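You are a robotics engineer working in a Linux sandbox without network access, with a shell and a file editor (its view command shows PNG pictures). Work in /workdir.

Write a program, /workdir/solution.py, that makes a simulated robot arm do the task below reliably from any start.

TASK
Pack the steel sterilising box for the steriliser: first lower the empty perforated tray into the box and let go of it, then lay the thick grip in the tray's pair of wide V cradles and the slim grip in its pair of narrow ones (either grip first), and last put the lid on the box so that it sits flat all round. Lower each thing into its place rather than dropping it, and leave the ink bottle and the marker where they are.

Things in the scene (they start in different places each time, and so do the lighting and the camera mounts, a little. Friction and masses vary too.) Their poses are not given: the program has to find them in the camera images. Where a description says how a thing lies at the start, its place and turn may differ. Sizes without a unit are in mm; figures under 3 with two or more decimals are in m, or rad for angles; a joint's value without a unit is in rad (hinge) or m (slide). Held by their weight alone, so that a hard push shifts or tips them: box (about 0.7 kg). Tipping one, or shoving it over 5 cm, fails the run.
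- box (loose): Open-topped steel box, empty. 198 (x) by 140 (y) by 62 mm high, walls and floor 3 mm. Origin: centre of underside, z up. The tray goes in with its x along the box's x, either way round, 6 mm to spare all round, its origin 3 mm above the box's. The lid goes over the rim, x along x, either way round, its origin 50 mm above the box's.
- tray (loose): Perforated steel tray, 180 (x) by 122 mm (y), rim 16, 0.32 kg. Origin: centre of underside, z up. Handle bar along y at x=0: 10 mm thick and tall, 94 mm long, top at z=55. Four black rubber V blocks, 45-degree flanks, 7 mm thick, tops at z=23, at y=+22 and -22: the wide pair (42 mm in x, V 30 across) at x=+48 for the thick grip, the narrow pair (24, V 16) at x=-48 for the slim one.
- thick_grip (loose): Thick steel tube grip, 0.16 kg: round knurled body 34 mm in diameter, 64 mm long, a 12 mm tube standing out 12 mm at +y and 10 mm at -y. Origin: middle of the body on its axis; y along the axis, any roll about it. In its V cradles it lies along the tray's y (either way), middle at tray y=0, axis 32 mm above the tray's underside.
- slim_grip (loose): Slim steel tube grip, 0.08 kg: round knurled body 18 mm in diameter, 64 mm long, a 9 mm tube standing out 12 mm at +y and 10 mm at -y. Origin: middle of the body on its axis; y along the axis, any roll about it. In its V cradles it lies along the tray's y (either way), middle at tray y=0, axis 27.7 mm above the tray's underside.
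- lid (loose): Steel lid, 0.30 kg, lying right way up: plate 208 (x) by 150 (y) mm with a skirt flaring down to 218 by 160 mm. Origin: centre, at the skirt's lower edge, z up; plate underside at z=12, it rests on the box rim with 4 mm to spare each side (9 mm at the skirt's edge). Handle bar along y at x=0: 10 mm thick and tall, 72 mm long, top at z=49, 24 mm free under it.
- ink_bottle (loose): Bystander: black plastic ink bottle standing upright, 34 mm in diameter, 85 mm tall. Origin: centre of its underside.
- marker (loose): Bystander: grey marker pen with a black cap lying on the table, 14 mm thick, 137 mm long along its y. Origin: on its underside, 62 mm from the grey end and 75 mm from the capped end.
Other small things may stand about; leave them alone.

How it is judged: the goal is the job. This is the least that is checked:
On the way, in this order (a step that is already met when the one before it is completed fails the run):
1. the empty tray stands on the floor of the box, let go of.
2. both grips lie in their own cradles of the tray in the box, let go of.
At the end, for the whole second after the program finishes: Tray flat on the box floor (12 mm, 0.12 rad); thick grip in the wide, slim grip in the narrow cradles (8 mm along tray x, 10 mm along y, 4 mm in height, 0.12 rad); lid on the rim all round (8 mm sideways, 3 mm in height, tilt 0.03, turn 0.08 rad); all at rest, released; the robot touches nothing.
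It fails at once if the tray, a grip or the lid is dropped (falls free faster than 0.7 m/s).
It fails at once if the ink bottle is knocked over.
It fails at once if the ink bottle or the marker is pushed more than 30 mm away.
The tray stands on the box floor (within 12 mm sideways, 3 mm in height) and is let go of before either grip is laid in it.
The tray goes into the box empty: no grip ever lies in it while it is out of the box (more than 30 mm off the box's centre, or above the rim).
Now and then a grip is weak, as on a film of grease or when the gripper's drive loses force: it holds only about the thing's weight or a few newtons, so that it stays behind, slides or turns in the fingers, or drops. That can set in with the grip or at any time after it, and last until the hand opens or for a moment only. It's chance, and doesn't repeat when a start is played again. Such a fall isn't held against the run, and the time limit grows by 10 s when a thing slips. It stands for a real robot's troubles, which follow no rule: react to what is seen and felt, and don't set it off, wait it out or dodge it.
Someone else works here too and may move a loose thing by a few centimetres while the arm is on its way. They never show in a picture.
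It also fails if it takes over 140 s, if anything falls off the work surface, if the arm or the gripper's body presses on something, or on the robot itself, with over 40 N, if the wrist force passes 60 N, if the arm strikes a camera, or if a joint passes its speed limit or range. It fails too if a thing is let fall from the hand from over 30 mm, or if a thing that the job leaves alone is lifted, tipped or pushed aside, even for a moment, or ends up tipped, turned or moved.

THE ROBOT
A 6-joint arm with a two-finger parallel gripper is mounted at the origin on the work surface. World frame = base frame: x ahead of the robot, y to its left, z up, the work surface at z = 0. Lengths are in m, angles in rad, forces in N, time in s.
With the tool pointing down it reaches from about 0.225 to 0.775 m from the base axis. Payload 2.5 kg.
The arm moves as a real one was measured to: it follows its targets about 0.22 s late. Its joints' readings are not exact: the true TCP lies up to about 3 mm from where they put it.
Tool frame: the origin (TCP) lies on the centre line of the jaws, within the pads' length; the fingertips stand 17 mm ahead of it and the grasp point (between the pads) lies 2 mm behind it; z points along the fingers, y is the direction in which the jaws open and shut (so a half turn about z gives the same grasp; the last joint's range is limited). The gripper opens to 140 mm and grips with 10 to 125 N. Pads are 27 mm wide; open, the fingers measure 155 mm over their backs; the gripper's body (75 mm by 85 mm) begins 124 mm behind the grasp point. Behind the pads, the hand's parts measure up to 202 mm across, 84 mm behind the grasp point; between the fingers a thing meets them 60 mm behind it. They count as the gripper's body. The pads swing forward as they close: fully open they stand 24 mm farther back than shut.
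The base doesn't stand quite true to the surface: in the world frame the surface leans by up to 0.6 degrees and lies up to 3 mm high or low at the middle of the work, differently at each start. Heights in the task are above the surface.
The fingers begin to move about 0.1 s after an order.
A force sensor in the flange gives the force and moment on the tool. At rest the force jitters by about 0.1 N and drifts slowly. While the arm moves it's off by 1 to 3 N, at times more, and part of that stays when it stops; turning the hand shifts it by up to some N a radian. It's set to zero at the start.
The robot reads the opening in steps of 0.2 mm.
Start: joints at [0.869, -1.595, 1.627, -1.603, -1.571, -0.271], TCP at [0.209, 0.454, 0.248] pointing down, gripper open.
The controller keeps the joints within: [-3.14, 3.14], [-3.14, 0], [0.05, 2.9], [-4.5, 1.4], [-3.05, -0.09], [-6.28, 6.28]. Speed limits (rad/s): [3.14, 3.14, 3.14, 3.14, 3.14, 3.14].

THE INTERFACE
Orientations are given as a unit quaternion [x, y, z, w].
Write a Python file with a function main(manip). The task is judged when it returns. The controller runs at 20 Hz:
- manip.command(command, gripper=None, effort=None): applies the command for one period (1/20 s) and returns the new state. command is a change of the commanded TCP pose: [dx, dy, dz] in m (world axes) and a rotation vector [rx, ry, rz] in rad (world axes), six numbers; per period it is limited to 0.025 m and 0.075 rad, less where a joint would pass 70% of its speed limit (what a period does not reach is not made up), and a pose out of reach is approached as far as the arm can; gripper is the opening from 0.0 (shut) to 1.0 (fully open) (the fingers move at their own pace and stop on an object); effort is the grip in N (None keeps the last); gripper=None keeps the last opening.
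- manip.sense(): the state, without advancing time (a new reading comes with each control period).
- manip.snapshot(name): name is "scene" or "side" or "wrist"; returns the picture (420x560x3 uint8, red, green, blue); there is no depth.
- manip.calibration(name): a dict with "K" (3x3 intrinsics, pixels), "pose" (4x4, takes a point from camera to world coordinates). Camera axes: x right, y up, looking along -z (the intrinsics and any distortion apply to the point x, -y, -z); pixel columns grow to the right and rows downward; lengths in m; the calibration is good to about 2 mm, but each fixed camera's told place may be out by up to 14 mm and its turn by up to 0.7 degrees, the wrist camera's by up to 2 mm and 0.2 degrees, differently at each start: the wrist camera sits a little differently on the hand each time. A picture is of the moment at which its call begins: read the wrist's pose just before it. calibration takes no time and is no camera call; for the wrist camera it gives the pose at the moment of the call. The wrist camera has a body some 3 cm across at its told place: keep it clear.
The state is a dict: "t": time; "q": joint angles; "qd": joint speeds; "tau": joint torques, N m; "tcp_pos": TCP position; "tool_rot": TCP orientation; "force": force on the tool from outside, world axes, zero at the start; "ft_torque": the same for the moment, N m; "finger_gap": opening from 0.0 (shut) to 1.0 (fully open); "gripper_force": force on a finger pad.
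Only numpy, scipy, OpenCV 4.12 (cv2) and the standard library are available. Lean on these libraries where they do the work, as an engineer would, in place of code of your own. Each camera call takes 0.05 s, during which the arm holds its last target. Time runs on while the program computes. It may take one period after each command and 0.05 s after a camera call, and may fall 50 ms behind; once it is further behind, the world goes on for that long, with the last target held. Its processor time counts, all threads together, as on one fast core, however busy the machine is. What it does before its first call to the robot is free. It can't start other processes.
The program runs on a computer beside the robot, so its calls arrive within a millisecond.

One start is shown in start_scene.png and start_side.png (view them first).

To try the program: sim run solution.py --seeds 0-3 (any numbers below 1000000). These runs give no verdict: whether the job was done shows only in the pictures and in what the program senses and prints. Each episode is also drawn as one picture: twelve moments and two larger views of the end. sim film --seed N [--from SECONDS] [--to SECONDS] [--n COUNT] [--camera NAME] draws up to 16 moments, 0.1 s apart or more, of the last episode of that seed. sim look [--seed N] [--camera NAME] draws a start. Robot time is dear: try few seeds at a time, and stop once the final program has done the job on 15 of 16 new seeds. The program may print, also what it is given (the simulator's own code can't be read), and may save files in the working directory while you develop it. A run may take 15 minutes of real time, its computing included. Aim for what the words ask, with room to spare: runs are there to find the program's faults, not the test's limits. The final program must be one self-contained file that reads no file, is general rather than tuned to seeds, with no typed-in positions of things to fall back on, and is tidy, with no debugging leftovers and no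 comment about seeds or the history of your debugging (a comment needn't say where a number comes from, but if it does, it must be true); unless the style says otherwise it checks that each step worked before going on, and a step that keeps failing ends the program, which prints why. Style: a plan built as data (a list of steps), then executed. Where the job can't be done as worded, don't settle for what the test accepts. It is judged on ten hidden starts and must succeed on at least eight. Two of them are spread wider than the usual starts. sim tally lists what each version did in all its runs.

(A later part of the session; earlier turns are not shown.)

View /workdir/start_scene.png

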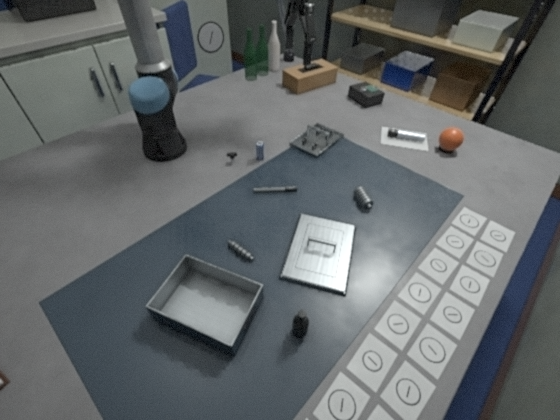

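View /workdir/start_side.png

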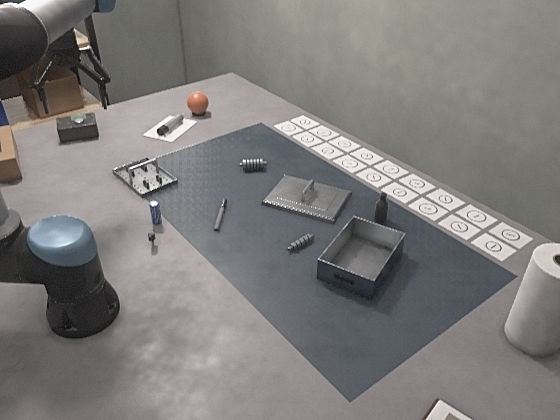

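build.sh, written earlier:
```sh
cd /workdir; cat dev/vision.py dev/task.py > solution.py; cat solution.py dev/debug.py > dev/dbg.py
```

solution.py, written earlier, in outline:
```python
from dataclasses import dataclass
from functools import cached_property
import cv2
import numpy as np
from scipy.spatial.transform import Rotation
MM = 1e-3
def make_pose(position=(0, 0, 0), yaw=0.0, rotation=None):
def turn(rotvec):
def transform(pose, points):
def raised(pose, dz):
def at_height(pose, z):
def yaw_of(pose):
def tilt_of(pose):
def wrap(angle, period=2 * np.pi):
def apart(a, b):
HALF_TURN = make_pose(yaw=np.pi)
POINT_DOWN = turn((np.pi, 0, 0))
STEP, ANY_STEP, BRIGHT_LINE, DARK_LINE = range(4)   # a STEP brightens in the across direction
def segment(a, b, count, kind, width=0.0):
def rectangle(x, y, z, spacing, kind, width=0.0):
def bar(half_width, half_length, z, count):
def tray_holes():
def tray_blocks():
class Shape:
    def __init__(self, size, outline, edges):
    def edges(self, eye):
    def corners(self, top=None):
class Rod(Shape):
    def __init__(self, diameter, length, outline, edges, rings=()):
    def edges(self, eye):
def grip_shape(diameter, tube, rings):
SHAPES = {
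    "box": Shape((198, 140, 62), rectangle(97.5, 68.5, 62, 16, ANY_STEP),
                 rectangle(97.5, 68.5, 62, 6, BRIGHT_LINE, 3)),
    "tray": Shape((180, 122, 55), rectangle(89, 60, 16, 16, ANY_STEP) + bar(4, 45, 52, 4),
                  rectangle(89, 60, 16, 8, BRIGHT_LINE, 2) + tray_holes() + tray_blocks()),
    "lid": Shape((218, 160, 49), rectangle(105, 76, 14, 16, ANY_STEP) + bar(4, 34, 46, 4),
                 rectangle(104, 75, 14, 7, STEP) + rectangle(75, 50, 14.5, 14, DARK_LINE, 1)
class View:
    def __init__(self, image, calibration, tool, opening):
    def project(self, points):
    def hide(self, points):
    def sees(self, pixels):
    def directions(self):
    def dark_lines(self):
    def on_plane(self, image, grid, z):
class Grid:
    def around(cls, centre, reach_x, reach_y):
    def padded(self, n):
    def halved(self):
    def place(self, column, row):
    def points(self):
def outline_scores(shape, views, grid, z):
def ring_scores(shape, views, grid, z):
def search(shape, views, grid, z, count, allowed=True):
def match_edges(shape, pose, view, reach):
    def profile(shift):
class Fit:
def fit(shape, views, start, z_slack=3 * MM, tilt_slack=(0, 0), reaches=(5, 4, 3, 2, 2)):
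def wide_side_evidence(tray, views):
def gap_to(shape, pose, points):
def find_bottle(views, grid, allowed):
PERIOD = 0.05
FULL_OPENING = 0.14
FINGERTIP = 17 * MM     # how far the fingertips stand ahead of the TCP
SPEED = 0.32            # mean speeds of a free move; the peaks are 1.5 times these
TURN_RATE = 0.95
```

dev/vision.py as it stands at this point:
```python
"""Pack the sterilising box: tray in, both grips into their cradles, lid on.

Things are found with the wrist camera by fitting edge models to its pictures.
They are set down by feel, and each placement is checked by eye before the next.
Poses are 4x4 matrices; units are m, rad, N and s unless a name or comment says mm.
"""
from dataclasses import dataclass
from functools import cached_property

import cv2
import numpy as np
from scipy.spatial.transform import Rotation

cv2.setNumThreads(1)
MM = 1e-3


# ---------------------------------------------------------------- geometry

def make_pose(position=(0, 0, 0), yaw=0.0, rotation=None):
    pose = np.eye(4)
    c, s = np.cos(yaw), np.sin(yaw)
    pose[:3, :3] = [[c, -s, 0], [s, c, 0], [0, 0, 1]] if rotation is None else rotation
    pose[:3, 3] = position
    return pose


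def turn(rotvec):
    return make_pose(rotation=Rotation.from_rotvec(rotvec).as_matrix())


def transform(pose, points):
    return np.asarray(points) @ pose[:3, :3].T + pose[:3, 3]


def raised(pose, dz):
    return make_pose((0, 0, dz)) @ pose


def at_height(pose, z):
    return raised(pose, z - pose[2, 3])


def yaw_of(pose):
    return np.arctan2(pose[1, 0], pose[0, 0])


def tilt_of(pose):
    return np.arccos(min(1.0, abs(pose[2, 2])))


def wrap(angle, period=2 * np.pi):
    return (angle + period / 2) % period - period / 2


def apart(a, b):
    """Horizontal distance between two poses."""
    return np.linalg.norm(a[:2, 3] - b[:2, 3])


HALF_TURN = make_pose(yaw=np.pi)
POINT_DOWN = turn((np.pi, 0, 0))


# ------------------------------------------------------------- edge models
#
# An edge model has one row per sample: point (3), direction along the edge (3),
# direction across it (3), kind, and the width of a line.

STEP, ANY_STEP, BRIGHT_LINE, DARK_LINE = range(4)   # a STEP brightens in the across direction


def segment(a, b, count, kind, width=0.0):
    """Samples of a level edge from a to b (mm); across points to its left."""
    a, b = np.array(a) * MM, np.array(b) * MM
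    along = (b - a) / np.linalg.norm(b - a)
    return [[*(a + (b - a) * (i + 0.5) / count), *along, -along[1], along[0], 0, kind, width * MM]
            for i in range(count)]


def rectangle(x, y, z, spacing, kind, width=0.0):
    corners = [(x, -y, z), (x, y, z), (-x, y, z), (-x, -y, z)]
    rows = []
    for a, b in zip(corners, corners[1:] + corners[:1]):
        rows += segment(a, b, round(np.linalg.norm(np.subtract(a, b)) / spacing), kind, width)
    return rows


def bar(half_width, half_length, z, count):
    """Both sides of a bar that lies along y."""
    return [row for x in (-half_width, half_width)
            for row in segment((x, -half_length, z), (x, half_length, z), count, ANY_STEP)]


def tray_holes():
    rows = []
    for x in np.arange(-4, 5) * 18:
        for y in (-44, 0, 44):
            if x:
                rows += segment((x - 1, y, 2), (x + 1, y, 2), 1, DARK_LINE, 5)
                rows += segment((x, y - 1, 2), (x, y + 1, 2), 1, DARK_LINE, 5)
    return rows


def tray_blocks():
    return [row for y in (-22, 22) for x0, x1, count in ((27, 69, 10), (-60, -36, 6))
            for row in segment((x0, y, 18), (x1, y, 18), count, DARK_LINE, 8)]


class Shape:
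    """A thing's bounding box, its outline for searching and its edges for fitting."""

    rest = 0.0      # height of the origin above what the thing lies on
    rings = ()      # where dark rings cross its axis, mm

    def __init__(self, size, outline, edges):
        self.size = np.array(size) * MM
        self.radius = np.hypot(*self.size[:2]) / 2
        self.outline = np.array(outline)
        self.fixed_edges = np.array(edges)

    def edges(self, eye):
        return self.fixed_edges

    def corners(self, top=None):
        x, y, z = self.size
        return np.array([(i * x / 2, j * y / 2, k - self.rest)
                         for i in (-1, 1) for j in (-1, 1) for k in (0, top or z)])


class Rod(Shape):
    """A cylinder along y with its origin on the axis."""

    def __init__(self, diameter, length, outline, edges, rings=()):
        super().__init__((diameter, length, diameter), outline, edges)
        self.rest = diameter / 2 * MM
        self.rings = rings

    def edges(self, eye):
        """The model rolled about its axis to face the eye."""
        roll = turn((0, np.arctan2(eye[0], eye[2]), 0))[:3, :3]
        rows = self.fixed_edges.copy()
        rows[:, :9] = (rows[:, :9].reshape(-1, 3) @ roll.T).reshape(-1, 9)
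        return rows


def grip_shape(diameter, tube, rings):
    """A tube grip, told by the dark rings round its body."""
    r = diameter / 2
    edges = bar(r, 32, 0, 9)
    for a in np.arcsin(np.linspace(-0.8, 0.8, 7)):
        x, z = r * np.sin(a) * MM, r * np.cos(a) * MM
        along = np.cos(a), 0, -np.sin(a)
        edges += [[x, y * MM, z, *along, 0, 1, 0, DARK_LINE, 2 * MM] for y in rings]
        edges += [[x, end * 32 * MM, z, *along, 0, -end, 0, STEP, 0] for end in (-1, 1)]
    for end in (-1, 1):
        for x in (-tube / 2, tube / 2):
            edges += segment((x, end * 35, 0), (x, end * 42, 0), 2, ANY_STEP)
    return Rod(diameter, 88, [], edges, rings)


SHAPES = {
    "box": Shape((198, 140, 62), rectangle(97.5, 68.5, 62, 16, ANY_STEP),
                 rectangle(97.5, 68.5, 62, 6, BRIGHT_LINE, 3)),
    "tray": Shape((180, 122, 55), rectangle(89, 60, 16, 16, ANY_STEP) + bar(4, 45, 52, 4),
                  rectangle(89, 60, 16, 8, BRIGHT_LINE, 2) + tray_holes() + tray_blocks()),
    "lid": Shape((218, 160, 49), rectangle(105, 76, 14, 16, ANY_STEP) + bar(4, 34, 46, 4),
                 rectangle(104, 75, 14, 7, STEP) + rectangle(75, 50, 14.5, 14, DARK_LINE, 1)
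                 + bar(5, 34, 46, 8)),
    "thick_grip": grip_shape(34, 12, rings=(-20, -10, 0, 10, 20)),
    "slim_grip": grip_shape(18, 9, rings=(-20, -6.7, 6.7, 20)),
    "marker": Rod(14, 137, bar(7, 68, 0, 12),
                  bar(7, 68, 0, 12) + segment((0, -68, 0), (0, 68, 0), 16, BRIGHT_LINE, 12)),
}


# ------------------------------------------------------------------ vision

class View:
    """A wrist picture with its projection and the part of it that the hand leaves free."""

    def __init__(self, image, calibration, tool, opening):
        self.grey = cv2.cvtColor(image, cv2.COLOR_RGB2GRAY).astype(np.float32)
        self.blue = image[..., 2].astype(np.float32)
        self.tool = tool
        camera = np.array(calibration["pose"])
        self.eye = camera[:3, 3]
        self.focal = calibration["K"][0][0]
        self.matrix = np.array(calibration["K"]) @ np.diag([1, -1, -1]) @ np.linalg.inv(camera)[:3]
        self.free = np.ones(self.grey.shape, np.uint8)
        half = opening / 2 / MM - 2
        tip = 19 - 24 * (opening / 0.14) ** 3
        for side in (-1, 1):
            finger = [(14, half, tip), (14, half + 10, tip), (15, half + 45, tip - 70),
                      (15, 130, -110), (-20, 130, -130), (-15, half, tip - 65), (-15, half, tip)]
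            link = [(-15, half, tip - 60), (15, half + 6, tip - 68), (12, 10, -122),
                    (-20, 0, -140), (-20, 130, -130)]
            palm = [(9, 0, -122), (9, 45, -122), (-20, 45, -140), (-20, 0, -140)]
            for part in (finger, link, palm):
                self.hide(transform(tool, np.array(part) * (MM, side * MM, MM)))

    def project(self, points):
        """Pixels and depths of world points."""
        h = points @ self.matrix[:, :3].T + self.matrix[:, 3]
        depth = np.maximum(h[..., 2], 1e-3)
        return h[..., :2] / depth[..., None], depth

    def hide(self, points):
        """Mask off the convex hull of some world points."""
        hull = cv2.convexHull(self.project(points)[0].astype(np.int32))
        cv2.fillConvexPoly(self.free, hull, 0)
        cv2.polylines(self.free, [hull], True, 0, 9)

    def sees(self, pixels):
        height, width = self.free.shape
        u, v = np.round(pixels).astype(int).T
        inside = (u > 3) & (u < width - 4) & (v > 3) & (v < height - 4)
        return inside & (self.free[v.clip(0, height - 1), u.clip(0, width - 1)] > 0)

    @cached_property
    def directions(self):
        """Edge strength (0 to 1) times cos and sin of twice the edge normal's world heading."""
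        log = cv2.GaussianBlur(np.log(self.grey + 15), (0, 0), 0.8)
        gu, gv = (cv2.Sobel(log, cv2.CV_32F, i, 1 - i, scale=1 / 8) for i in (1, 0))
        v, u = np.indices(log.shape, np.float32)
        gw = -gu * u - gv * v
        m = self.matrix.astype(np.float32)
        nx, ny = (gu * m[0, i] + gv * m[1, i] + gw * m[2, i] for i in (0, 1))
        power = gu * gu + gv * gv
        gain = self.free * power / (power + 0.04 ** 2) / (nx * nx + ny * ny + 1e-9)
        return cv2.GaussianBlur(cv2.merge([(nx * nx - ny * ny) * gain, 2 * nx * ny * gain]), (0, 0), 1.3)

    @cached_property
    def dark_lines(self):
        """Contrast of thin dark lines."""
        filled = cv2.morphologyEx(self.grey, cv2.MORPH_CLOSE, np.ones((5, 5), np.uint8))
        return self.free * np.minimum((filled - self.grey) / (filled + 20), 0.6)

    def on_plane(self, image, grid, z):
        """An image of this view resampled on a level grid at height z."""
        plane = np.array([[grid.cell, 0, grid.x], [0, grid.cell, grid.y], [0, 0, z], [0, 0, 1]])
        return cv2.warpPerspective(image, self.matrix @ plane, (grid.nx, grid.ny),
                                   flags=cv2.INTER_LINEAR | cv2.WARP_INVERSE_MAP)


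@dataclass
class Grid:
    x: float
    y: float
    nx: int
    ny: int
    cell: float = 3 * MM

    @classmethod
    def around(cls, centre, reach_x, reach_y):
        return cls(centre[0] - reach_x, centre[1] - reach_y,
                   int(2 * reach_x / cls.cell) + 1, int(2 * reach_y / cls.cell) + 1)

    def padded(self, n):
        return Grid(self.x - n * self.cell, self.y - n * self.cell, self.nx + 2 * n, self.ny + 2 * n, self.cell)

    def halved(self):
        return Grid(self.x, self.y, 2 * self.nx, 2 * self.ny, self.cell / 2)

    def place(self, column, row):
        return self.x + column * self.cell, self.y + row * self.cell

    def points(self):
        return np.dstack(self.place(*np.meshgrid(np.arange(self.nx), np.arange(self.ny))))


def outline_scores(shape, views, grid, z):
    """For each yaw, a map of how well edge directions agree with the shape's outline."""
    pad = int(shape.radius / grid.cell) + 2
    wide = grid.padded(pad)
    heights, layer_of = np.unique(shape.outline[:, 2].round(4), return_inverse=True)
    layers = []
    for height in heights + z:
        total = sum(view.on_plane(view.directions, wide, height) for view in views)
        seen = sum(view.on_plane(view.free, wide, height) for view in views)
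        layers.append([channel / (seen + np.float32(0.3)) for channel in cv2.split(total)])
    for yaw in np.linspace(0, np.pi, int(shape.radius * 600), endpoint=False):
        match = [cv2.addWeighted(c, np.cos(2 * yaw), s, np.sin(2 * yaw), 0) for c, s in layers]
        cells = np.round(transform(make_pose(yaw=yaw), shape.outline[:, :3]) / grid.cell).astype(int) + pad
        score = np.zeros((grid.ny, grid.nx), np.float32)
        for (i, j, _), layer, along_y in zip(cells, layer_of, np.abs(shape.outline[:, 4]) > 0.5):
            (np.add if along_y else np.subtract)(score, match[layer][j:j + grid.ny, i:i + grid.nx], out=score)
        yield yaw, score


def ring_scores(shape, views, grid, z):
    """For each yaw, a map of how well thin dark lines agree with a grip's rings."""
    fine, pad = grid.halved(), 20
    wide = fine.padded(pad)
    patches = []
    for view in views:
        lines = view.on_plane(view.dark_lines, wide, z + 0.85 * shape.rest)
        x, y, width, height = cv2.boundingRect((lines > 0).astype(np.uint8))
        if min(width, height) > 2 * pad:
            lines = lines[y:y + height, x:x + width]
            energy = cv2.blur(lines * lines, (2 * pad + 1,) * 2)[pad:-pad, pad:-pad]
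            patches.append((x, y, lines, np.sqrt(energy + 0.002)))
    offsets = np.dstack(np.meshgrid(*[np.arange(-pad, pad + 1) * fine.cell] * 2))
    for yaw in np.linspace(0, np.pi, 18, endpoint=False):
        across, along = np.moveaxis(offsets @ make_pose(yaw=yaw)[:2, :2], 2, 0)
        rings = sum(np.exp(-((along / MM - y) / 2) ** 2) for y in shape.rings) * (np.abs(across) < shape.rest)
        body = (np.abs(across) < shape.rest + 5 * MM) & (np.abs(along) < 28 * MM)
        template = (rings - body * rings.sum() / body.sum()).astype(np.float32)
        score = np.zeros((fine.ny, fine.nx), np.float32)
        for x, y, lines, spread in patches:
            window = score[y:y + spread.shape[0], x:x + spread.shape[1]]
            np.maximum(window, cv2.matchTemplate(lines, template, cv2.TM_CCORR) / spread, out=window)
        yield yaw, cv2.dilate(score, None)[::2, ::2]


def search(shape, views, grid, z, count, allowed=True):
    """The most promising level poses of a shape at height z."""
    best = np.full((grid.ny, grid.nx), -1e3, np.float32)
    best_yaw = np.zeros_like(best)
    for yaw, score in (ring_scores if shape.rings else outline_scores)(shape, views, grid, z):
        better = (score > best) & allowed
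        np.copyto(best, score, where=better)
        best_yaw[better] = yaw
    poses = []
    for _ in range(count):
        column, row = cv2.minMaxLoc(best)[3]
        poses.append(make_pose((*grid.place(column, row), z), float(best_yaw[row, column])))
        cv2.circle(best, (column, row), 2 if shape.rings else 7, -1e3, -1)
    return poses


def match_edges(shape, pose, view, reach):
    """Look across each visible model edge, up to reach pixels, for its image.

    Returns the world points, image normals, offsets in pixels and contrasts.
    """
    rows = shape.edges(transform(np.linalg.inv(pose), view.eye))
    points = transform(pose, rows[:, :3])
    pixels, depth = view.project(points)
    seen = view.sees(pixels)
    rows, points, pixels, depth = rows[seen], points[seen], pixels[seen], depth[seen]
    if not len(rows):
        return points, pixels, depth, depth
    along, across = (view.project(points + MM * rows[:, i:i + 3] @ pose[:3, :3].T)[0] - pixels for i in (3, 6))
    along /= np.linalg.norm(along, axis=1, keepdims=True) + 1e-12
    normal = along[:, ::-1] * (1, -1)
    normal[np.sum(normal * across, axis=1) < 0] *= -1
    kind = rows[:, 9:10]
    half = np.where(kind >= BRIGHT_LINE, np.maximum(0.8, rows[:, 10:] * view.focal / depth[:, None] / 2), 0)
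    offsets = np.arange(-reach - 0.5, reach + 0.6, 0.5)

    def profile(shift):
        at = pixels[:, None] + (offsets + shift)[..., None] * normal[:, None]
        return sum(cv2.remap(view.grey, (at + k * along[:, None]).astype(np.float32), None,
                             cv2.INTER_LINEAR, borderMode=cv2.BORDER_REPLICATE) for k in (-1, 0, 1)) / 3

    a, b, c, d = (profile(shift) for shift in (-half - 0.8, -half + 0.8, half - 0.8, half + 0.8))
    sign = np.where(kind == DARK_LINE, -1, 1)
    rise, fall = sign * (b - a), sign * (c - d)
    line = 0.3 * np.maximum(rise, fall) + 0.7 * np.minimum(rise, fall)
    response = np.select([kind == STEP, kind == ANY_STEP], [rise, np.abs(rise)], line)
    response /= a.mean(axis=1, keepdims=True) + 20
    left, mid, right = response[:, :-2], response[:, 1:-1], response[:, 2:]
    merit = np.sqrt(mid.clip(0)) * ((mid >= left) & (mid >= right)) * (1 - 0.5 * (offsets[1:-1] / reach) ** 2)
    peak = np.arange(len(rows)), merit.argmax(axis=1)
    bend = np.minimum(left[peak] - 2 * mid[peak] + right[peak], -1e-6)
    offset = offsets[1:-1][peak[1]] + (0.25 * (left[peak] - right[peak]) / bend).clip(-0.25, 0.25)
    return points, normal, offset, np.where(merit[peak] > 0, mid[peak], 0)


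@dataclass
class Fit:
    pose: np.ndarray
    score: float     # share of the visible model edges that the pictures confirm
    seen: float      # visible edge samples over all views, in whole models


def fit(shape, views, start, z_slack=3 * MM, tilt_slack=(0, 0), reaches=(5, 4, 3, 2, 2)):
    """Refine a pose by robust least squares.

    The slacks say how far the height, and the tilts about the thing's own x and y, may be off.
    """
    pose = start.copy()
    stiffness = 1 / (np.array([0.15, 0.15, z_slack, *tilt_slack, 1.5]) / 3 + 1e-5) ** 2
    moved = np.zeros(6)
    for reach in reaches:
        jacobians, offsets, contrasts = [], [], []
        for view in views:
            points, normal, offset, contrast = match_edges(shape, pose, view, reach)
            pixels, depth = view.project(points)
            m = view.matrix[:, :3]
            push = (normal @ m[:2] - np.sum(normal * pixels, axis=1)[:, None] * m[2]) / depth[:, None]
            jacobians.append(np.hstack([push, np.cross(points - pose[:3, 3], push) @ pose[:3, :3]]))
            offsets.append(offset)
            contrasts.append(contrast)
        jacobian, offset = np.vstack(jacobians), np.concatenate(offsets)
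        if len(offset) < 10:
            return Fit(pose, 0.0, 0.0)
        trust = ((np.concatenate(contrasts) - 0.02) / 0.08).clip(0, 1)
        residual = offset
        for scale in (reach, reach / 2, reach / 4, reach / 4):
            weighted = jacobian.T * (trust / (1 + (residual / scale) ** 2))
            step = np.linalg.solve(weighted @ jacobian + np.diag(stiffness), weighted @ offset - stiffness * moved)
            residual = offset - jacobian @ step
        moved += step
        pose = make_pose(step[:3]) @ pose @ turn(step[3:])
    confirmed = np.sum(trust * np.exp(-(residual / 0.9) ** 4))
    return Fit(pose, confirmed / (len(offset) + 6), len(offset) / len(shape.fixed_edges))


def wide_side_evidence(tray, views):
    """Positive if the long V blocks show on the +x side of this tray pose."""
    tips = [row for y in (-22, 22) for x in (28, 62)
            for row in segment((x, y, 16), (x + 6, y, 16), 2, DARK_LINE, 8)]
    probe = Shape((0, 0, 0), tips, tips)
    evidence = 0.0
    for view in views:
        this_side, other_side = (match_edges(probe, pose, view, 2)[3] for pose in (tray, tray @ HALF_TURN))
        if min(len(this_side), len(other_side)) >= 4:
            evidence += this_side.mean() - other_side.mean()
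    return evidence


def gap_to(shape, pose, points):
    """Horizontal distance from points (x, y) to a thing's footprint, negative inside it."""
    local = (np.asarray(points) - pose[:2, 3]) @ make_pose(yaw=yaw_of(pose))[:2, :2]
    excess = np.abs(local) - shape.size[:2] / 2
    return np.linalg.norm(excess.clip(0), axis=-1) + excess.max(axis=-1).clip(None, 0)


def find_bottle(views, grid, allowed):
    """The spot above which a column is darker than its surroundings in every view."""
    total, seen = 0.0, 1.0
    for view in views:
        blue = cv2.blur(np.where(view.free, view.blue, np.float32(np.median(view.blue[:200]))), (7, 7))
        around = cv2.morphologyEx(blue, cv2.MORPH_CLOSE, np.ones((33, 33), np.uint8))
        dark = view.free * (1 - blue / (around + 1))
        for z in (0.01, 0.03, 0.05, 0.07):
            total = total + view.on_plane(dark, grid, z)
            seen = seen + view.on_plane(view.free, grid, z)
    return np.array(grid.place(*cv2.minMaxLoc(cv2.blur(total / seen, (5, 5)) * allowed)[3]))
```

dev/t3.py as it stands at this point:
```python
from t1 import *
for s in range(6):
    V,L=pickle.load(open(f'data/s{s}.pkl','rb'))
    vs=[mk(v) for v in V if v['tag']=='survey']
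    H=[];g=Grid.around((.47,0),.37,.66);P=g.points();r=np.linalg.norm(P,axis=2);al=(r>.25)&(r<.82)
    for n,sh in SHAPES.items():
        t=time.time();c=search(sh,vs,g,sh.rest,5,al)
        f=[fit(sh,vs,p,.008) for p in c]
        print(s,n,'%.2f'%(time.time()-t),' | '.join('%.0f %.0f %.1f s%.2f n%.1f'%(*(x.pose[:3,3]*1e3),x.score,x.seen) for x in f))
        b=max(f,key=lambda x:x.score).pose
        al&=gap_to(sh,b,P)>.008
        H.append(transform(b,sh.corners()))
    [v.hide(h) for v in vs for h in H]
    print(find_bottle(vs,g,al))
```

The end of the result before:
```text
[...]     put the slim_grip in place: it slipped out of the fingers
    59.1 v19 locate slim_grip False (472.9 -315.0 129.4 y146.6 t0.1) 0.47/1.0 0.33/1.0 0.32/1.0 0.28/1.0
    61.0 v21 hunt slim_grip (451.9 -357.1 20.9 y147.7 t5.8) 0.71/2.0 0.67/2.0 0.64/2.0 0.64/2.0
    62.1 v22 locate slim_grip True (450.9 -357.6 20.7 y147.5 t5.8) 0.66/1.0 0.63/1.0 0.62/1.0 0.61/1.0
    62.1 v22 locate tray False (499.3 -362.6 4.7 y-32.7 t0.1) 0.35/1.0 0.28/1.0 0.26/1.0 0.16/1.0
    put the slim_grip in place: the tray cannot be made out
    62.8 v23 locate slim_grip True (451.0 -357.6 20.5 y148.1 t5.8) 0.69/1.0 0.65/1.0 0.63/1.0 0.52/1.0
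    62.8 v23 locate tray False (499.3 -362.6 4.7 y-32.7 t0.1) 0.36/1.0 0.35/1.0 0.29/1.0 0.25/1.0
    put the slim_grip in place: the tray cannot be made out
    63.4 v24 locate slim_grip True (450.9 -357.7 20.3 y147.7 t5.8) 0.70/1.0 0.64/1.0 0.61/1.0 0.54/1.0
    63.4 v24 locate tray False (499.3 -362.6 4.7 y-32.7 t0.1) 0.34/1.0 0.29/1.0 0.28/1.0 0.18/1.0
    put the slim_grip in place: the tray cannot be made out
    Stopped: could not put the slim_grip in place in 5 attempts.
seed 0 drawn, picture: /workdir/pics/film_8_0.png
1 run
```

```bash
cd /workdir; cat > dev/show.py <<'E'
import sys,pickle; sys.path.insert(0,'/workdir')
from solution import *
def mk(v):
    s=v['state'];return View(v['img'],v,make_pose(s['tcp_pos'],rotation=Rotation.from_quat(s['tool_rot']).as_matrix()),s['finger_gap']*.14)
def load(k): return pickle.load(open(f'/workdir/data/r{k}.pkl','rb'))
if __name__=='__main__':
  ims=[]
  for arg in sys.argv[1:]:
    k,ids=arg.split(':');V,L=load(k)
    for i in map(int,ids.split(',')):
        v=V[i];w=mk(v);im=cv2.resize(v['img'][...,::-1],None,fx=1.5,fy=1.5,interpolation=cv2.INTER_CUBIC)
        for n,p in v['notes']:
            px=w.project(transform(p,SHAPES[n].edges(transform(np.linalg.inv(p),w.eye))[:,:3]))[0]
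            for u in np.round((px+.5)*1.5-.5).astype(int): cv2.circle(im,tuple(map(int,u)),0,(0,0,255) if 'grip' in n else (0,255,0),-1)
        im=im[:450,120:720].copy();cv2.putText(im,f'{k}:{i}',(5,20),0,.6,(0,255,255),2);ims.append(im)
  while len(ims)%3: ims.append(ims[0]*0)
  cv2.imwrite('/workdir/m.png',np.vstack([np.hstack(ims[i:i+3]) for i in range(0,len(ims),3)]))
E
python3 dev/show.py 80445:7,9,10,11,13,14,15,16,22; python3 - <<'E'
import pickle
V,L=pickle.load(open('/workdir/data/r80445.pkl','rb'))
for s in L:
    if 43.7<s['t']<45.5 or 56.8<s['t']<58.6: print(s['t'],(s['tcp_pos'][2]*1e3).round(2),s['force'].round(1),round(s['finger_gap']*140,1),round(s['gripper_force'],1))
E
```

View /workdir/m.png

```text
43.7167 23.48 [-11.6  -6.5   0.1] 40.0 0.0
43.7667 22.76 [-11.3  -6.4   0.5] 40.0 0.0
43.8167 22.03 [-10.7  -6.2   0.2] 40.0 0.0
43.8667 21.3 [-11.2  -6.7   0.3] 40.0 0.0
43.9167 20.58 [-10.6  -6.6  -0. ] 40.0 0.0
43.9667 20.23 [-21.9  -5.5  27.6] 40.0 13.6
44.0167 20.07 [-31.3  -5.8  47.5] 40.0 23.7
44.0667 20.18 [-26.3  -6.3  33.3] 40.0 16.7
44.1167 20.39 [-18.   -7.   13.6] 40.0 6.7
44.1667 20.43 [-15.5  -6.6   9.6] 40.0 4.9
44.2167 20.46 [-14.1  -6.7   6.1] 40.0 3.2
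44.2667 20.53 [-12.2  -6.8   1.7] 40.0 0.9
44.3167 20.67 [-10.9  -6.6  -0.3] 40.0 0.0
44.3667 20.93 [-11.1  -6.6  -0.5] 40.0 0.0
44.4167 21.24 [-11.3  -6.7  -0.2] 40.0 0.0
44.4667 21.53 [-11.   -6.5  -0.4] 40.0 0.0
44.5167 21.75 [-10.7  -6.3  -0.3] 40.0 0.0
44.5667 21.91 [-11.1  -6.4  -0.4] 40.0 0.0
44.6167 22.03 [-10.9  -6.6  -0.2] 40.0 0.0
44.6667 22.1 [-11.   -6.5  -0.1] 40.0 0.0
44.7167 22.14 [-11.   -6.4  -0.4] 30.1 0.0
44.7667 22.18 [-13.4 -11.1   0.8] 17.7 4.9
44.8167 22.42 [-11.4  -6.6   3.2] 14.6 50.0
44.8667 22.42 [-11.1  -6.5   2.9] 14.6 50.0
44.9167 22.42 [-11.2  -6.3   2.8] 14.6 50.0
44.9667 22.46 [-10.8  -6.7   0.1] 14.6 49.9
45.0167 22.7 [-10.9  -6.8  -1. ] 14.6 49.7
45.0667 23.62 [-10.9  -6.9  -1.4] 14.6 49.7
45.1167 25.37 [-11.   -6.9  -1.6] 14.6 49.7
45.1667 27.84 [-11.2  -7.   -1.4] 14.6 49.7
45.2167 30.76 [-11.3  -6.6  -0.8] 14.6 49.7
45.2667 33.71 [-11.1  -6.1  -1. ] 14.6 49.7
45.3167 36.4 [-10.9  -5.6  -1.3] 14.6 49.7
45.3667 39.2 [-10.9  -6.7  -2.1] 14.6 49.7
45.4167 42.96 [-10.9  -6.6  -2.7] 14.6 49.7
45.4667 48.41 [-11.5  -6.9  -2.5] 14.6 49.7
56.8167 42.79 [ -5.4 -18.2   0.5] 40.0 0.0
56.8667 42.48 [ -5.4 -18.3   0.3] 40.0 0.0
56.9167 42.28 [ -5.2 -18.2   0.3] 30.1 0.0
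56.9667 42.26 [ -8.5 -14.9  12.7] 19.1 50.3
57.0167 42.42 [ -6.8 -16.6   6.9] 18.9 48.7
57.0667 42.4 [ -7.2 -16.2   7.2] 18.9 48.7
57.1167 42.45 [ -6.5 -16.8   4.8] 18.9 48.7
57.1667 42.62 [ -4.6 -18.8  -3.4] 18.8 48.8
57.2167 43.21 [ -5.5 -18.3  -4.6] 18.8 48.8
57.2667 44.79 [ -5.3 -18.4  -5.4] 18.8 48.8
57.3167 47.18 [ -5.8 -18.1  -5. ] 18.8 48.8
57.3667 50.06 [ -5.3 -18.7  -5.7] 18.8 48.8
57.4167 53.01 [ -5.1 -17.9  -4.5] 18.8 48.8
57.4667 55.71 [ -4.3 -18.2  -5.5] 18.8 48.8
57.5167 58.63 [ -4.9 -18.5  -5.8] 18.8 48.9
57.5667 62.73 [ -5.1 -18.8  -6.6] 18.8 48.9
57.6167 68.74 [ -5.7 -18.2  -8.6] 18.8 48.9
57.6667 76.74 [ -6.1 -18.3  -8.1] 18.6 49.0
57.7167 86.29 [ -6.1 -17.9  -7.7] 18.6 49.0
57.7667 96.57 [ -5.  -17.4  -6. ] 18.6 49.0
57.8167 106.48 [ -5.9 -18.6  -2.2] 18.4 49.5
57.8667 115.13 [ -5.7 -19.5  -5.1] 18.1 49.2
57.9167 122.52 [ -5.5 -19.2  -4.9] 17.8 49.6
57.9667 130.37 [ -6.  -19.4  -6.5] 17.2 48.9
58.0167 139.4 [ 15.7 -32.5  -3.9] 5.0 5.1
58.0667 149.91 [ -4.5 -19.3  -0.1] 0.2 0.0
58.1167 160.08 [ -4.4 -17.1   1.1] 0.0 0.0
58.1667 168.54 [ -5.  -17.5   0.8] 9.9 0.0
58.2167 175.92 [ -4.9 -18.   -0.2] 22.3 0.0
58.2667 184.15 [ -5.1 -17.1  -0.8] 34.9 0.0
58.3167 194.71 [ -5.  -17.9  -1.3] 47.4 0.0
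58.3667 208.13 [ -5.2 -17.7  -0.5] 59.8 0.0
58.4167 224.13 [ -5.4 -17.4  -0. ] 72.4 0.0
58.4667 241.75 [ -5.5 -17.9   0.1] 84.9 0.0
58.5167 259.66 [ -6.1 -18.6   0.6] 97.3 0.0
58.5667 276.16 [ -4.8 -18.2   2.2] 109.9 0.0
```

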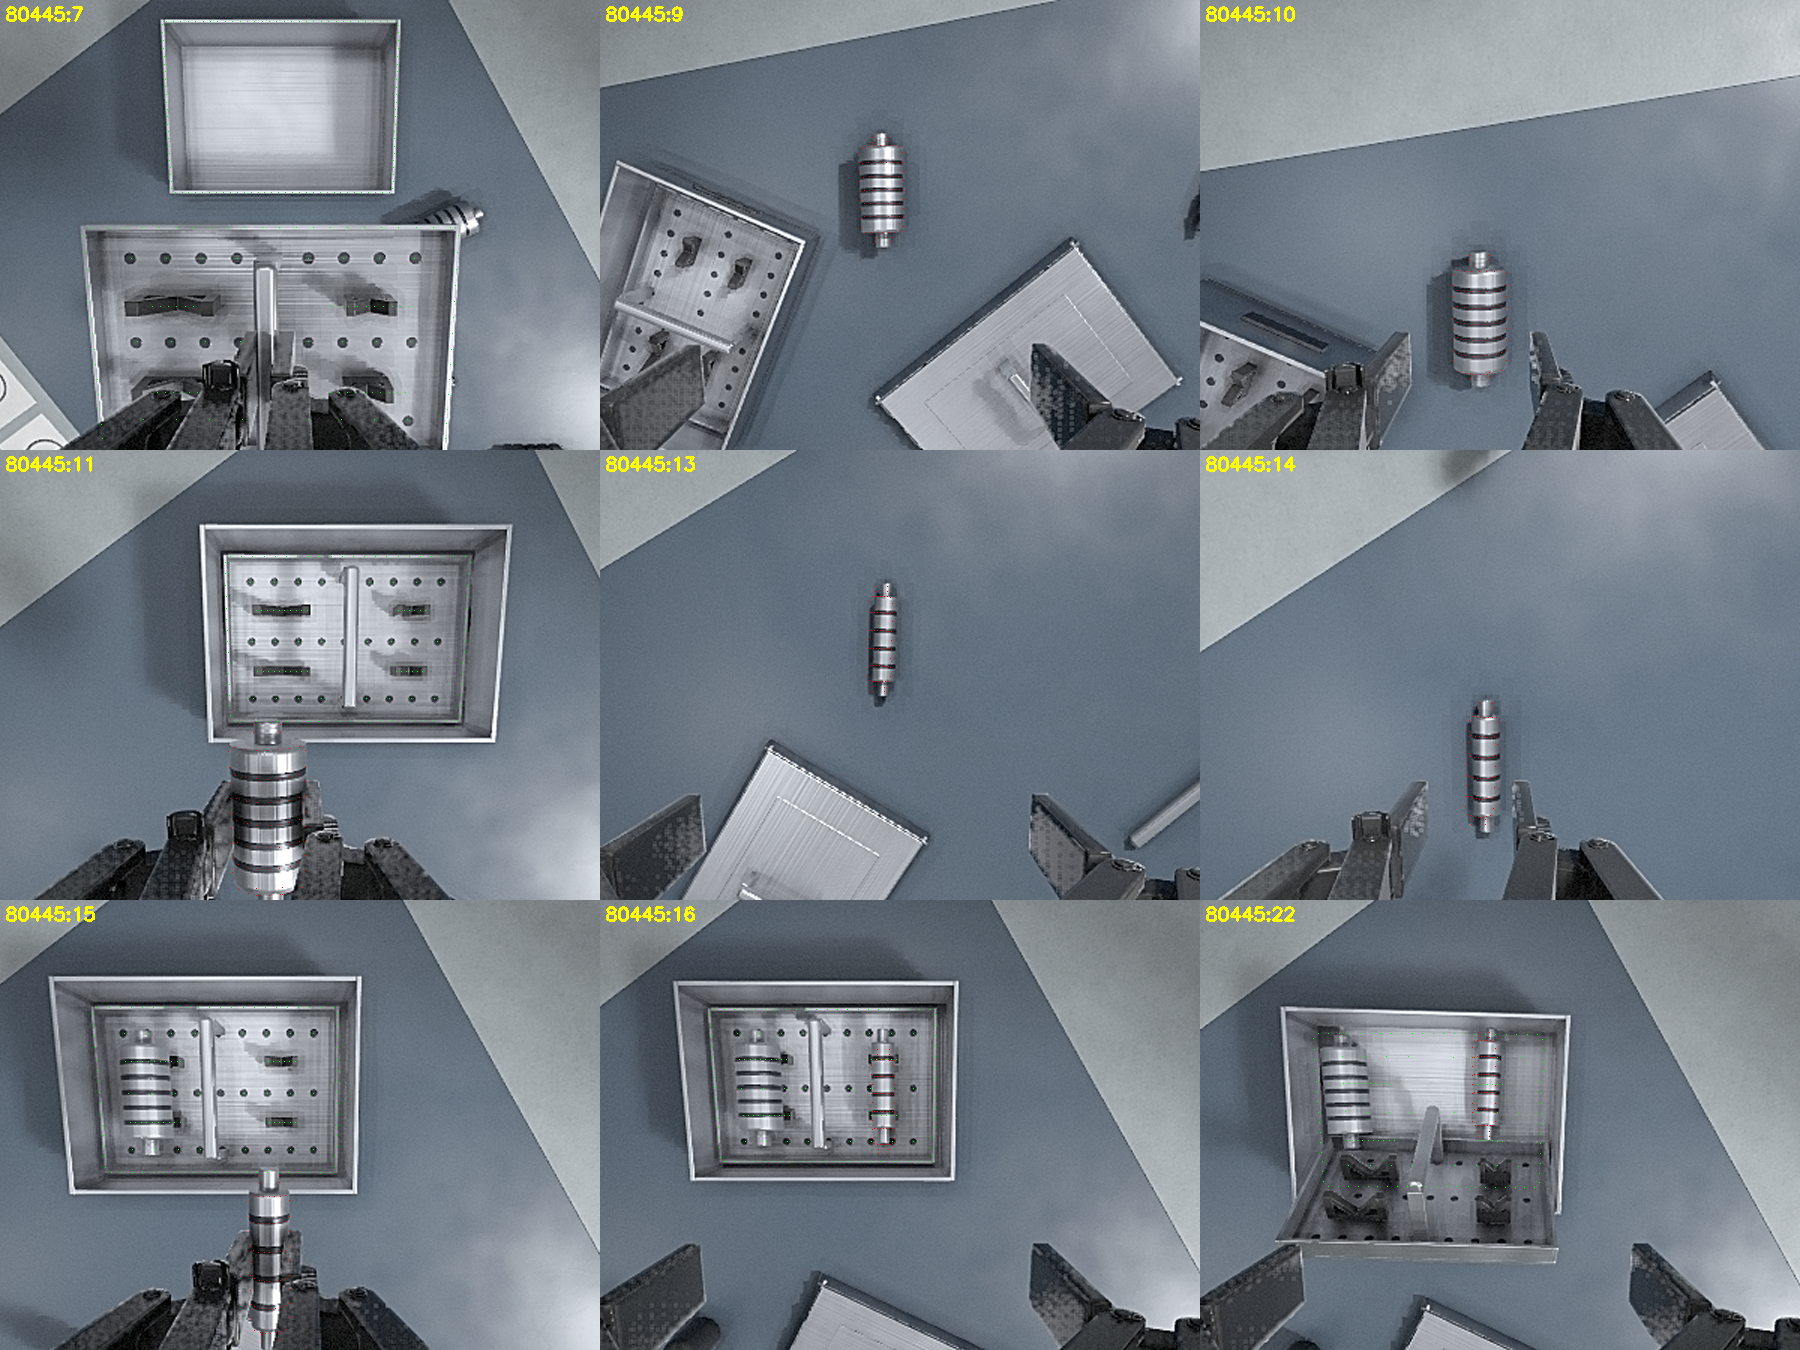

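```bash
cd /workdir; python3 - <<'E'
s=open('dev/vision.py').read()
s=s.replace("from scipy.spatial","from scipy.optimize import minimize\nfrom scipy.spatial").replace("from functools import cached_property\n","from functools import cached_property\nfrom itertools import product\n")
a=s.index("class Shape:");b=s.index("# ------------------------------------------------------------------ vision")
s=s[:a]+'''class Shape:
    """A thing's looks and bulk, given in mm.

    outline: edges for searching; edges: edges for fitting; rings: where dark rings cross the y axis;
    blocks: solid parts as (x, y, length in x, length in y, top); rest: height of the origin when lying.
    """

    def __init__(self, size, outline=(), edges=(), rings=(), blocks=None, rest=0):
        self.size = np.array(size) * MM
        self.radius = np.hypot(*self.size[:2]) / 2
        self.outline, self.edges = np.array(outline), np.array(edges)
        self.rings = [y * MM for y in rings]
        self.blocks = np.array(blocks or [(0, 0, size[0], size[1], size[2] - rest)]) * MM
        self.rest = rest * MM

    def corners(self):
        return np.array(list(product((-0.5, 0.5), (-0.5, 0.5), (0, 1)))) * self.size - (0, 0, self.rest)


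def basin(x, y, top, wall):
    """The blocks of a floor and four walls."""
    return [(0, 0, x, y, wall)] + [block for side in (-0.5, 0.5) for block in (
        (side * (x - wall), 0, wall, y, top), (0, side * (y - wall), x, wall, top))]


SHAPES = {
    "box": Shape((198, 140, 62), outline=rectangle(97.5, 68.5, 62, 16, ANY_STEP),
                 edges=rectangle(97.5, 68.5, 62, 6, BRIGHT_LINE, 3), blocks=basin(198, 140, 62, 3)),
    "tray": Shape((180, 122, 16), outline=rectangle(89, 60, 16, 16, ANY_STEP) + bar(4, 45, 52, 4),
                  edges=rectangle(89, 60, 16, 8, BRIGHT_LINE, 2) + tray_holes() + tray_blocks(),
                  blocks=basin(180, 122, 16, 2) + [(0, 0, 10, 94, 55)]
                  + [(x, y, length, 7, 23) for x, length in ((48, 42), (-48, 24)) for y in (-22, 22)]),
    "lid": Shape((218, 160, 15), outline=rectangle(105, 76, 15, 16, ANY_STEP) + bar(4, 34, 46, 4),
                 edges=rectangle(104, 75, 15, 7, STEP) + rectangle(75, 50, 15.5, 14, DARK_LINE, 1)
                 + bar(5, 34, 46, 8), blocks=[(0, 0, 218, 160, 15), (0, 0, 10, 72, 49)]),
    "thick_grip": Shape((34, 88, 34), rings=(-20, -10, 0, 10, 20), rest=17),
    "slim_grip": Shape((18, 88, 18), rings=(-20, -6.7, 6.7, 20), rest=9),
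    "marker": Shape((14, 137, 14), outline=bar(7, 68, 0, 12), rest=7,
                    edges=bar(7, 68, 0, 12) + segment((0, -68, 0), (0, 68, 0), 16, BRIGHT_LINE, 12)),
    "ink_bottle": Shape((34, 34, 85)),
}


'''+s[b:]
s=s.replace("np.exp(-((along / MM - y) / 2) ** 2)","np.exp(-((along - y) / (2 * MM)) ** 2)")
s=s.replace("def match_edges(shape, pose","def match_edges(rows, pose").replace("    rows = shape.edges(transform(np.linalg.inv(pose), view.eye))\n","").replace("match_edges(shape, pose, view, reach)","match_edges(shape.edges, pose, view, reach)").replace("shape.fixed_edges","shape.edges")
s=s.replace("    probe = Shape((0, 0, 0), tips, tips)\n","").replace("match_edges(probe,","match_edges(np.array(tips),")
a=s.index("def fit(");b=s.index("    pose = start.copy()")
s=s[:a]+'''def fit(shape, views, start, z_slack=0.0, tilt_slack=(0, 0), reach=5):
    """Refine a pose that is up to reach pixels off.

    The slacks say how far the height, and the tilts about the thing's own x and y, may be off.
    """
    if shape.rings:
        return fit_rings(shape, views, start, z_slack, tilt_slack[0])
    return fit_edges(shape, views, start, z_slack, tilt_slack, reach)


def fit_rings(shape, views, start, z_slack, pitch_slack):
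    """Shift and turn a grip until its rings are darkest against the steel on both sides of them."""
    arcs = []
    for view in views:
        eye = transform(np.linalg.inv(start), view.eye)
        angles = np.arctan2(eye[0], eye[2]) + np.arcsin(np.linspace(-0.95, 0.95, 13))
        points = np.array([(shape.rest * np.sin(a), y, shape.rest * np.cos(a)) for y in shape.rings for a in angles])
        points = points[view.sees(view.project(transform(start, points))[0])]
        if len(points):
            arcs.append((view, points + np.outer((-3, -0.5, 0.5, 3), (0, MM, 0))[:, None]))
    count = sum(points.shape[1] for _, points in arcs)
    if count < 10:
        return Fit(start, 0.0, 0.0)
    sight = np.mean([view.eye for view, _ in arcs], axis=0) - start[:3, 3]
    slack = np.array([0.05, 0.05, 1.5, z_slack, pitch_slack])
    free = slack > 0
    unit = np.diag([2 * MM, MM, 0.06, 3 * MM, 0.1])[free]

    def pose_at(p):
        x, y, yaw, z, pitch = p @ unit
        return make_pose(sight * z / sight[2]) @ start @ make_pose((x, y, 0), yaw) @ turn((pitch, 0, 0))

    def contrast(pose):
        total = 0.0
        for view, points in arcs:
            pixels = view.project(transform(pose, points))[0].astype(np.float32)
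            before, a, b, after = cv2.remap(view.grey, pixels, None, cv2.INTER_LINEAR)
            total += np.sum(((np.minimum(before, after) - (a + b) / 2) / (np.maximum(before, after) + 20)).clip(-0.05))
        return total / (count + 3)

    result = minimize(lambda p: 0.1 * np.sum(((p @ unit)[free] / slack[free]) ** 2) - contrast(pose_at(p)),
                      np.zeros(len(unit)), method="Nelder-Mead",
                      options={"initial_simplex": np.eye(len(unit) + 1, len(unit)) - 0.25,
                               "xatol": 0.1, "fatol": 0.002, "maxfev": 250})
    return Fit(pose_at(result.x), 2 * contrast(pose_at(result.x)), count / (13 * len(shape.rings)))


def fit_edges(shape, views, start, z_slack, tilt_slack, first_reach):
    """Match edges and solve for the pose by robust least squares, in rounds of shrinking reach."""
'''+s[b:]
s=s.replace("    for reach in reaches:\n","    for reach in (r for r in (14, 12, 10, 7, 5, 4, 3, 2, 2) if r <= first_reach):\n")
s=s.replace("# share of the visible model edges that the pictures confirm","# how well the pictures confirm the visible part of the model, 0 to about 1").replace("visible edge samples","visible samples")
s=s.replace("Rotation.from_rotvec(rotvec).as_matrix())","cv2.Rodrigues(np.array(rotvec, float))[0])")
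open('dev/vision.py','w').write(s)

s=open('dev/show.py').read()
s=s.replace("SHAPES[n].edges(transform(np.linalg.inv(p),w.eye))[:,:3]","SHAPES[n].edges[:,:3] if not SHAPES[n].rings else np.array([(x*SHAPES[n].rest,y*MM,0) for x in (-1,1) for y in range(-32,33,2)])")
open('dev/show.py','w').write(s)
E
cat > dev/t4.py <<'E'
from show import *
import time
P=lambda f:'(%.1f %.1f %.1f y%.1f) %.2f'%(*(f.pose[:3,3]*1e3),np.degrees(yaw_of(f.pose))%180,f.score)
V,L=load(80445)
for i,v in enumerate(V):
    for n,p in v['notes']:
        if 'grip' in n:
            w=mk(v);t=time.time()
            print(i,n,[P(fit(SHAPES[n],[w],s)) for s in [p]+search(SHAPES[n],[w],Grid.around(p[:2,3],.07,.07),p[2,3],4)],round(time.time()-t,2))
for s in range(6):
    V,L=pickle.load(open(f'data/s{s}.pkl','rb'))
    vs=[mk(v) for v in V if v['tag']=='survey']
    for n in ('thick_grip','slim_grip'):
        sh=SHAPES[n];print(s,n,[P(fit(sh,vs,p,.008)) for p in search(sh,vs,Grid.around((.47,0),.37,.66),sh.rest,5)])
E
sh dev/build.sh; OMP_NUM_THREADS=1 python3 dev/t4.py
```

```text
9 thick_grip ['(424.0 -192.7 18.9 y81.8) 0.98', '(423.9 -192.7 18.9 y82.0) 0.98', '(413.8 -191.3 18.9 y82.5) 0.79', '(423.9 -192.7 18.9 y82.3) 0.99', '(423.9 -192.6 18.9 y82.1) 0.98'] 0.03
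10 thick_grip ['(424.5 -192.4 19.2 y81.4) 0.98', '(424.5 -192.3 19.2 y81.3) 0.98', '(424.6 -192.3 19.2 y81.6) 0.97', '(414.6 -190.7 19.2 y81.4) 0.77', '(424.7 -191.7 19.2 y82.9) 0.98'] 0.02
11 thick_grip ['(582.8 -321.9 185.8 y146.7) 0.84', '(581.9 -321.1 185.8 y150.9) 0.83', '(584.4 -322.1 185.8 y145.9) 0.78', '(579.2 -318.6 185.8 y145.3) 0.87', '(586.9 -312.3 185.8 y150.9) 0.64'] 0.02
12 thick_grip ['(538.8 -387.7 38.6 y147.3) 1.01', '(538.8 -387.8 38.6 y147.4) 1.01', '(538.7 -387.6 38.6 y147.3) 1.01', '(538.9 -387.8 38.6 y147.5) 1.01', '(533.4 -396.2 38.6 y147.4) 0.82'] 0.02
13 slim_grip ['(460.6 81.1 15.9 y59.5) 1.05', '(460.6 81.1 15.9 y59.8) 1.05', '(460.6 81.2 15.9 y59.4) 1.05', '(449.0 87.9 15.9 y58.3) 0.84', '(472.2 74.5 15.9 y60.0) 0.85'] 0.02
14 slim_grip ['(460.8 82.0 15.8 y60.1) 1.02', '(460.8 82.0 15.8 y61.1) 1.03', '(472.4 75.3 15.8 y60.2) 0.80', '(449.1 88.5 15.8 y60.5) 0.76', '(473.0 76.4 15.8 y60.8) 0.83'] 0.02
15 slim_grip ['(500.9 -267.6 179.9 y146.9) 0.00', '(535.9 -253.6 179.9 y48.7) 0.21', '(507.8 -225.9 179.9 y43.3) 0.18', '(515.6 -236.0 179.9 y49.7) 0.22', '(530.5 -239.2 179.9 y51.1) 0.21'] 0.02
16 slim_grip ['(465.4 -326.7 31.4 y146.7) 0.80', '(458.1 -337.9 31.4 y147.4) 1.04', '(458.1 -337.9 31.4 y147.2) 1.04', '(465.4 -326.5 31.4 y147.8) 0.79', '(451.3 -349.2 31.4 y148.2) 0.75'] 0.02
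17 slim_grip ['(465.4 -326.3 31.3 y147.0) 0.77', '(458.2 -337.6 31.3 y147.1) 0.97', '(458.1 -337.6 31.3 y147.3) 0.97', '(450.6 -349.0 31.3 y147.7) 0.75', '(465.5 -326.4 31.3 y147.2) 0.77'] 0.02
18 slim_grip ['(465.2 -326.3 31.5 y146.7) 0.68', '(457.7 -337.4 31.5 y148.2) 0.88', '(464.9 -325.8 31.5 y148.5) 0.67', '(450.4 -349.0 31.5 y148.2) 0.68', '(458.0 -337.5 31.5 y147.0) 0.88'] 0.02
19 slim_grip ['(472.3 -316.2 129.4 y145.7) -0.04', '(435.5 -360.3 129.4 y141.6) 0.18', '(441.8 -364.6 129.4 y151.4) 0.19', '(430.4 -370.0 129.4 y144.0) 0.18', '(463.7 -322.3 129.4 y142.8) 0.17'] 0.02
21 slim_grip ['(448.4 -354.6 20.9 y146.2) 1.00', '(448.1 -355.3 20.9 y145.9) 1.05', '(455.4 -344.1 20.9 y145.1) 0.81', '(447.9 -355.1 20.9 y145.8) 1.05', '(440.6 -366.2 20.9 y145.4) 0.79'] 0.02
22 slim_grip ['(447.7 -355.7 20.7 y145.5) 1.01', '(447.1 -356.0 20.7 y145.4) 1.02', '(454.7 -345.1 20.7 y145.5) 0.82', '(439.6 -367.1 20.7 y144.6) 0.80', '(447.3 -356.2 20.7 y145.4) 1.02'] 0.02
23 slim_grip ['(447.6 -355.5 20.5 y145.6) 1.01', '(447.2 -356.1 20.5 y144.5) 1.02', '(454.8 -345.2 20.5 y145.6) 0.82', '(439.5 -367.0 20.5 y144.7) 0.80', '(447.3 -356.2 20.5 y145.0) 1.02'] 0.02
24 slim_grip ['(447.7 -355.7 20.4 y145.5) 1.00', '(447.1 -356.1 20.3 y144.6) 1.02', '(454.7 -345.1 20.3 y145.3) 0.82', '(439.5 -367.0 20.3 y145.0) 0.80', '(447.3 -356.2 20.3 y144.7) 1.02'] 0.02
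0 thick_grip ['(420.7 -190.9 15.6 y81.6) 0.88', '(420.9 -190.3 16.2 y81.3) 0.88', '(420.6 -191.1 14.7 y81.7) 0.89', '(420.9 -190.2 16.0 y81.2) 0.88', '(410.8 -188.7 15.8 y81.4) 0.70']
0 slim_grip ['(457.3 81.6 16.8 y59.4) 0.85', '(457.3 81.7 16.9 y59.4) 0.85', '(468.9 75.3 16.0 y58.6) 0.64', '(445.9 89.1 16.0 y58.2) 0.61', '(480.7 69.2 15.3 y58.7) 0.43']
1 thick_grip ['(673.5 -247.6 19.3 y15.6) 0.69', '(674.0 -247.2 19.6 y17.1) 0.72', '(673.7 -247.4 19.3 y16.6) 0.66', '(674.1 -247.1 19.6 y17.3) 0.69', '(673.5 -247.4 19.8 y16.9) 0.65']
1 slim_grip ['(531.3 116.3 12.5 y41.6) 0.76', '(522.4 126.3 12.4 y40.8) 0.62', '(531.5 116.4 12.5 y41.6) 0.75', '(522.4 126.3 12.2 y40.7) 0.59', '(540.6 106.5 12.3 y41.3) 0.60']
2 thick_grip ['(589.7 145.2 17.7 y106.1) 0.47', '(589.6 145.3 17.5 y105.9) 0.48', '(590.0 143.7 22.8 y106.2) 0.57', '(592.8 133.8 14.9 y97.1) 0.28', '(580.0 141.6 16.9 y106.1) 0.37']
2 slim_grip ['(638.2 -201.0 13.3 y45.7) 0.60', '(628.0 -192.2 13.5 y46.9) 0.51', '(638.8 -200.2 13.7 y47.4) 0.63', '(648.1 -210.3 12.5 y44.6) 0.45', '(638.6 -200.3 13.7 y47.9) 0.62']
3 thick_grip ['(421.9 149.4 17.2 y40.6) 1.00', '(421.9 149.4 17.0 y40.5) 1.00', '(421.9 149.5 17.1 y40.6) 0.99', '(415.4 157.0 17.1 y40.4) 0.79', '(415.4 157.1 17.1 y40.4) 0.80']
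3 slim_grip ['(593.4 256.7 10.3 y28.0) 0.70', '(593.8 257.0 10.5 y30.3) 0.75', '(600.9 245.7 10.5 y29.7) 0.62', '(587.3 268.9 10.5 y29.5) 0.60', '(607.6 234.0 10.4 y28.6) 0.45']
4 thick_grip ['(542.8 100.1 16.8 y154.5) 0.82', '(543.0 100.0 16.8 y154.7) 0.81', '(542.7 100.2 16.9 y154.5) 0.82', '(538.9 90.8 17.0 y154.6) 0.65', '(546.5 109.5 16.8 y155.0) 0.65']
4 slim_grip ['(642.0 329.8 9.3 y14.8) 0.70', '(642.1 329.8 9.3 y14.6) 0.72', '(638.6 342.7 9.0 y15.1) 0.61', '(645.3 316.7 9.4 y14.3) 0.56', '(646.1 316.9 9.5 y14.9) 0.56']
5 thick_grip ['(554.2 9.5 19.7 y75.6) 0.80', '(554.4 10.0 19.1 y75.7) 0.79', '(554.3 9.9 19.6 y75.7) 0.82', '(554.2 9.4 19.8 y75.7) 0.80', '(564.1 7.6 18.9 y75.5) 0.60']
5 slim_grip ['(618.6 -254.1 2.7 y110.7) 0.79', '(606.2 -259.3 2.7 y109.9) 0.62', '(631.2 -249.3 2.7 y110.8) 0.62', '(619.0 -254.9 3.1 y109.1) 0.74', '(618.7 -254.1 2.6 y110.9) 0.79']
```

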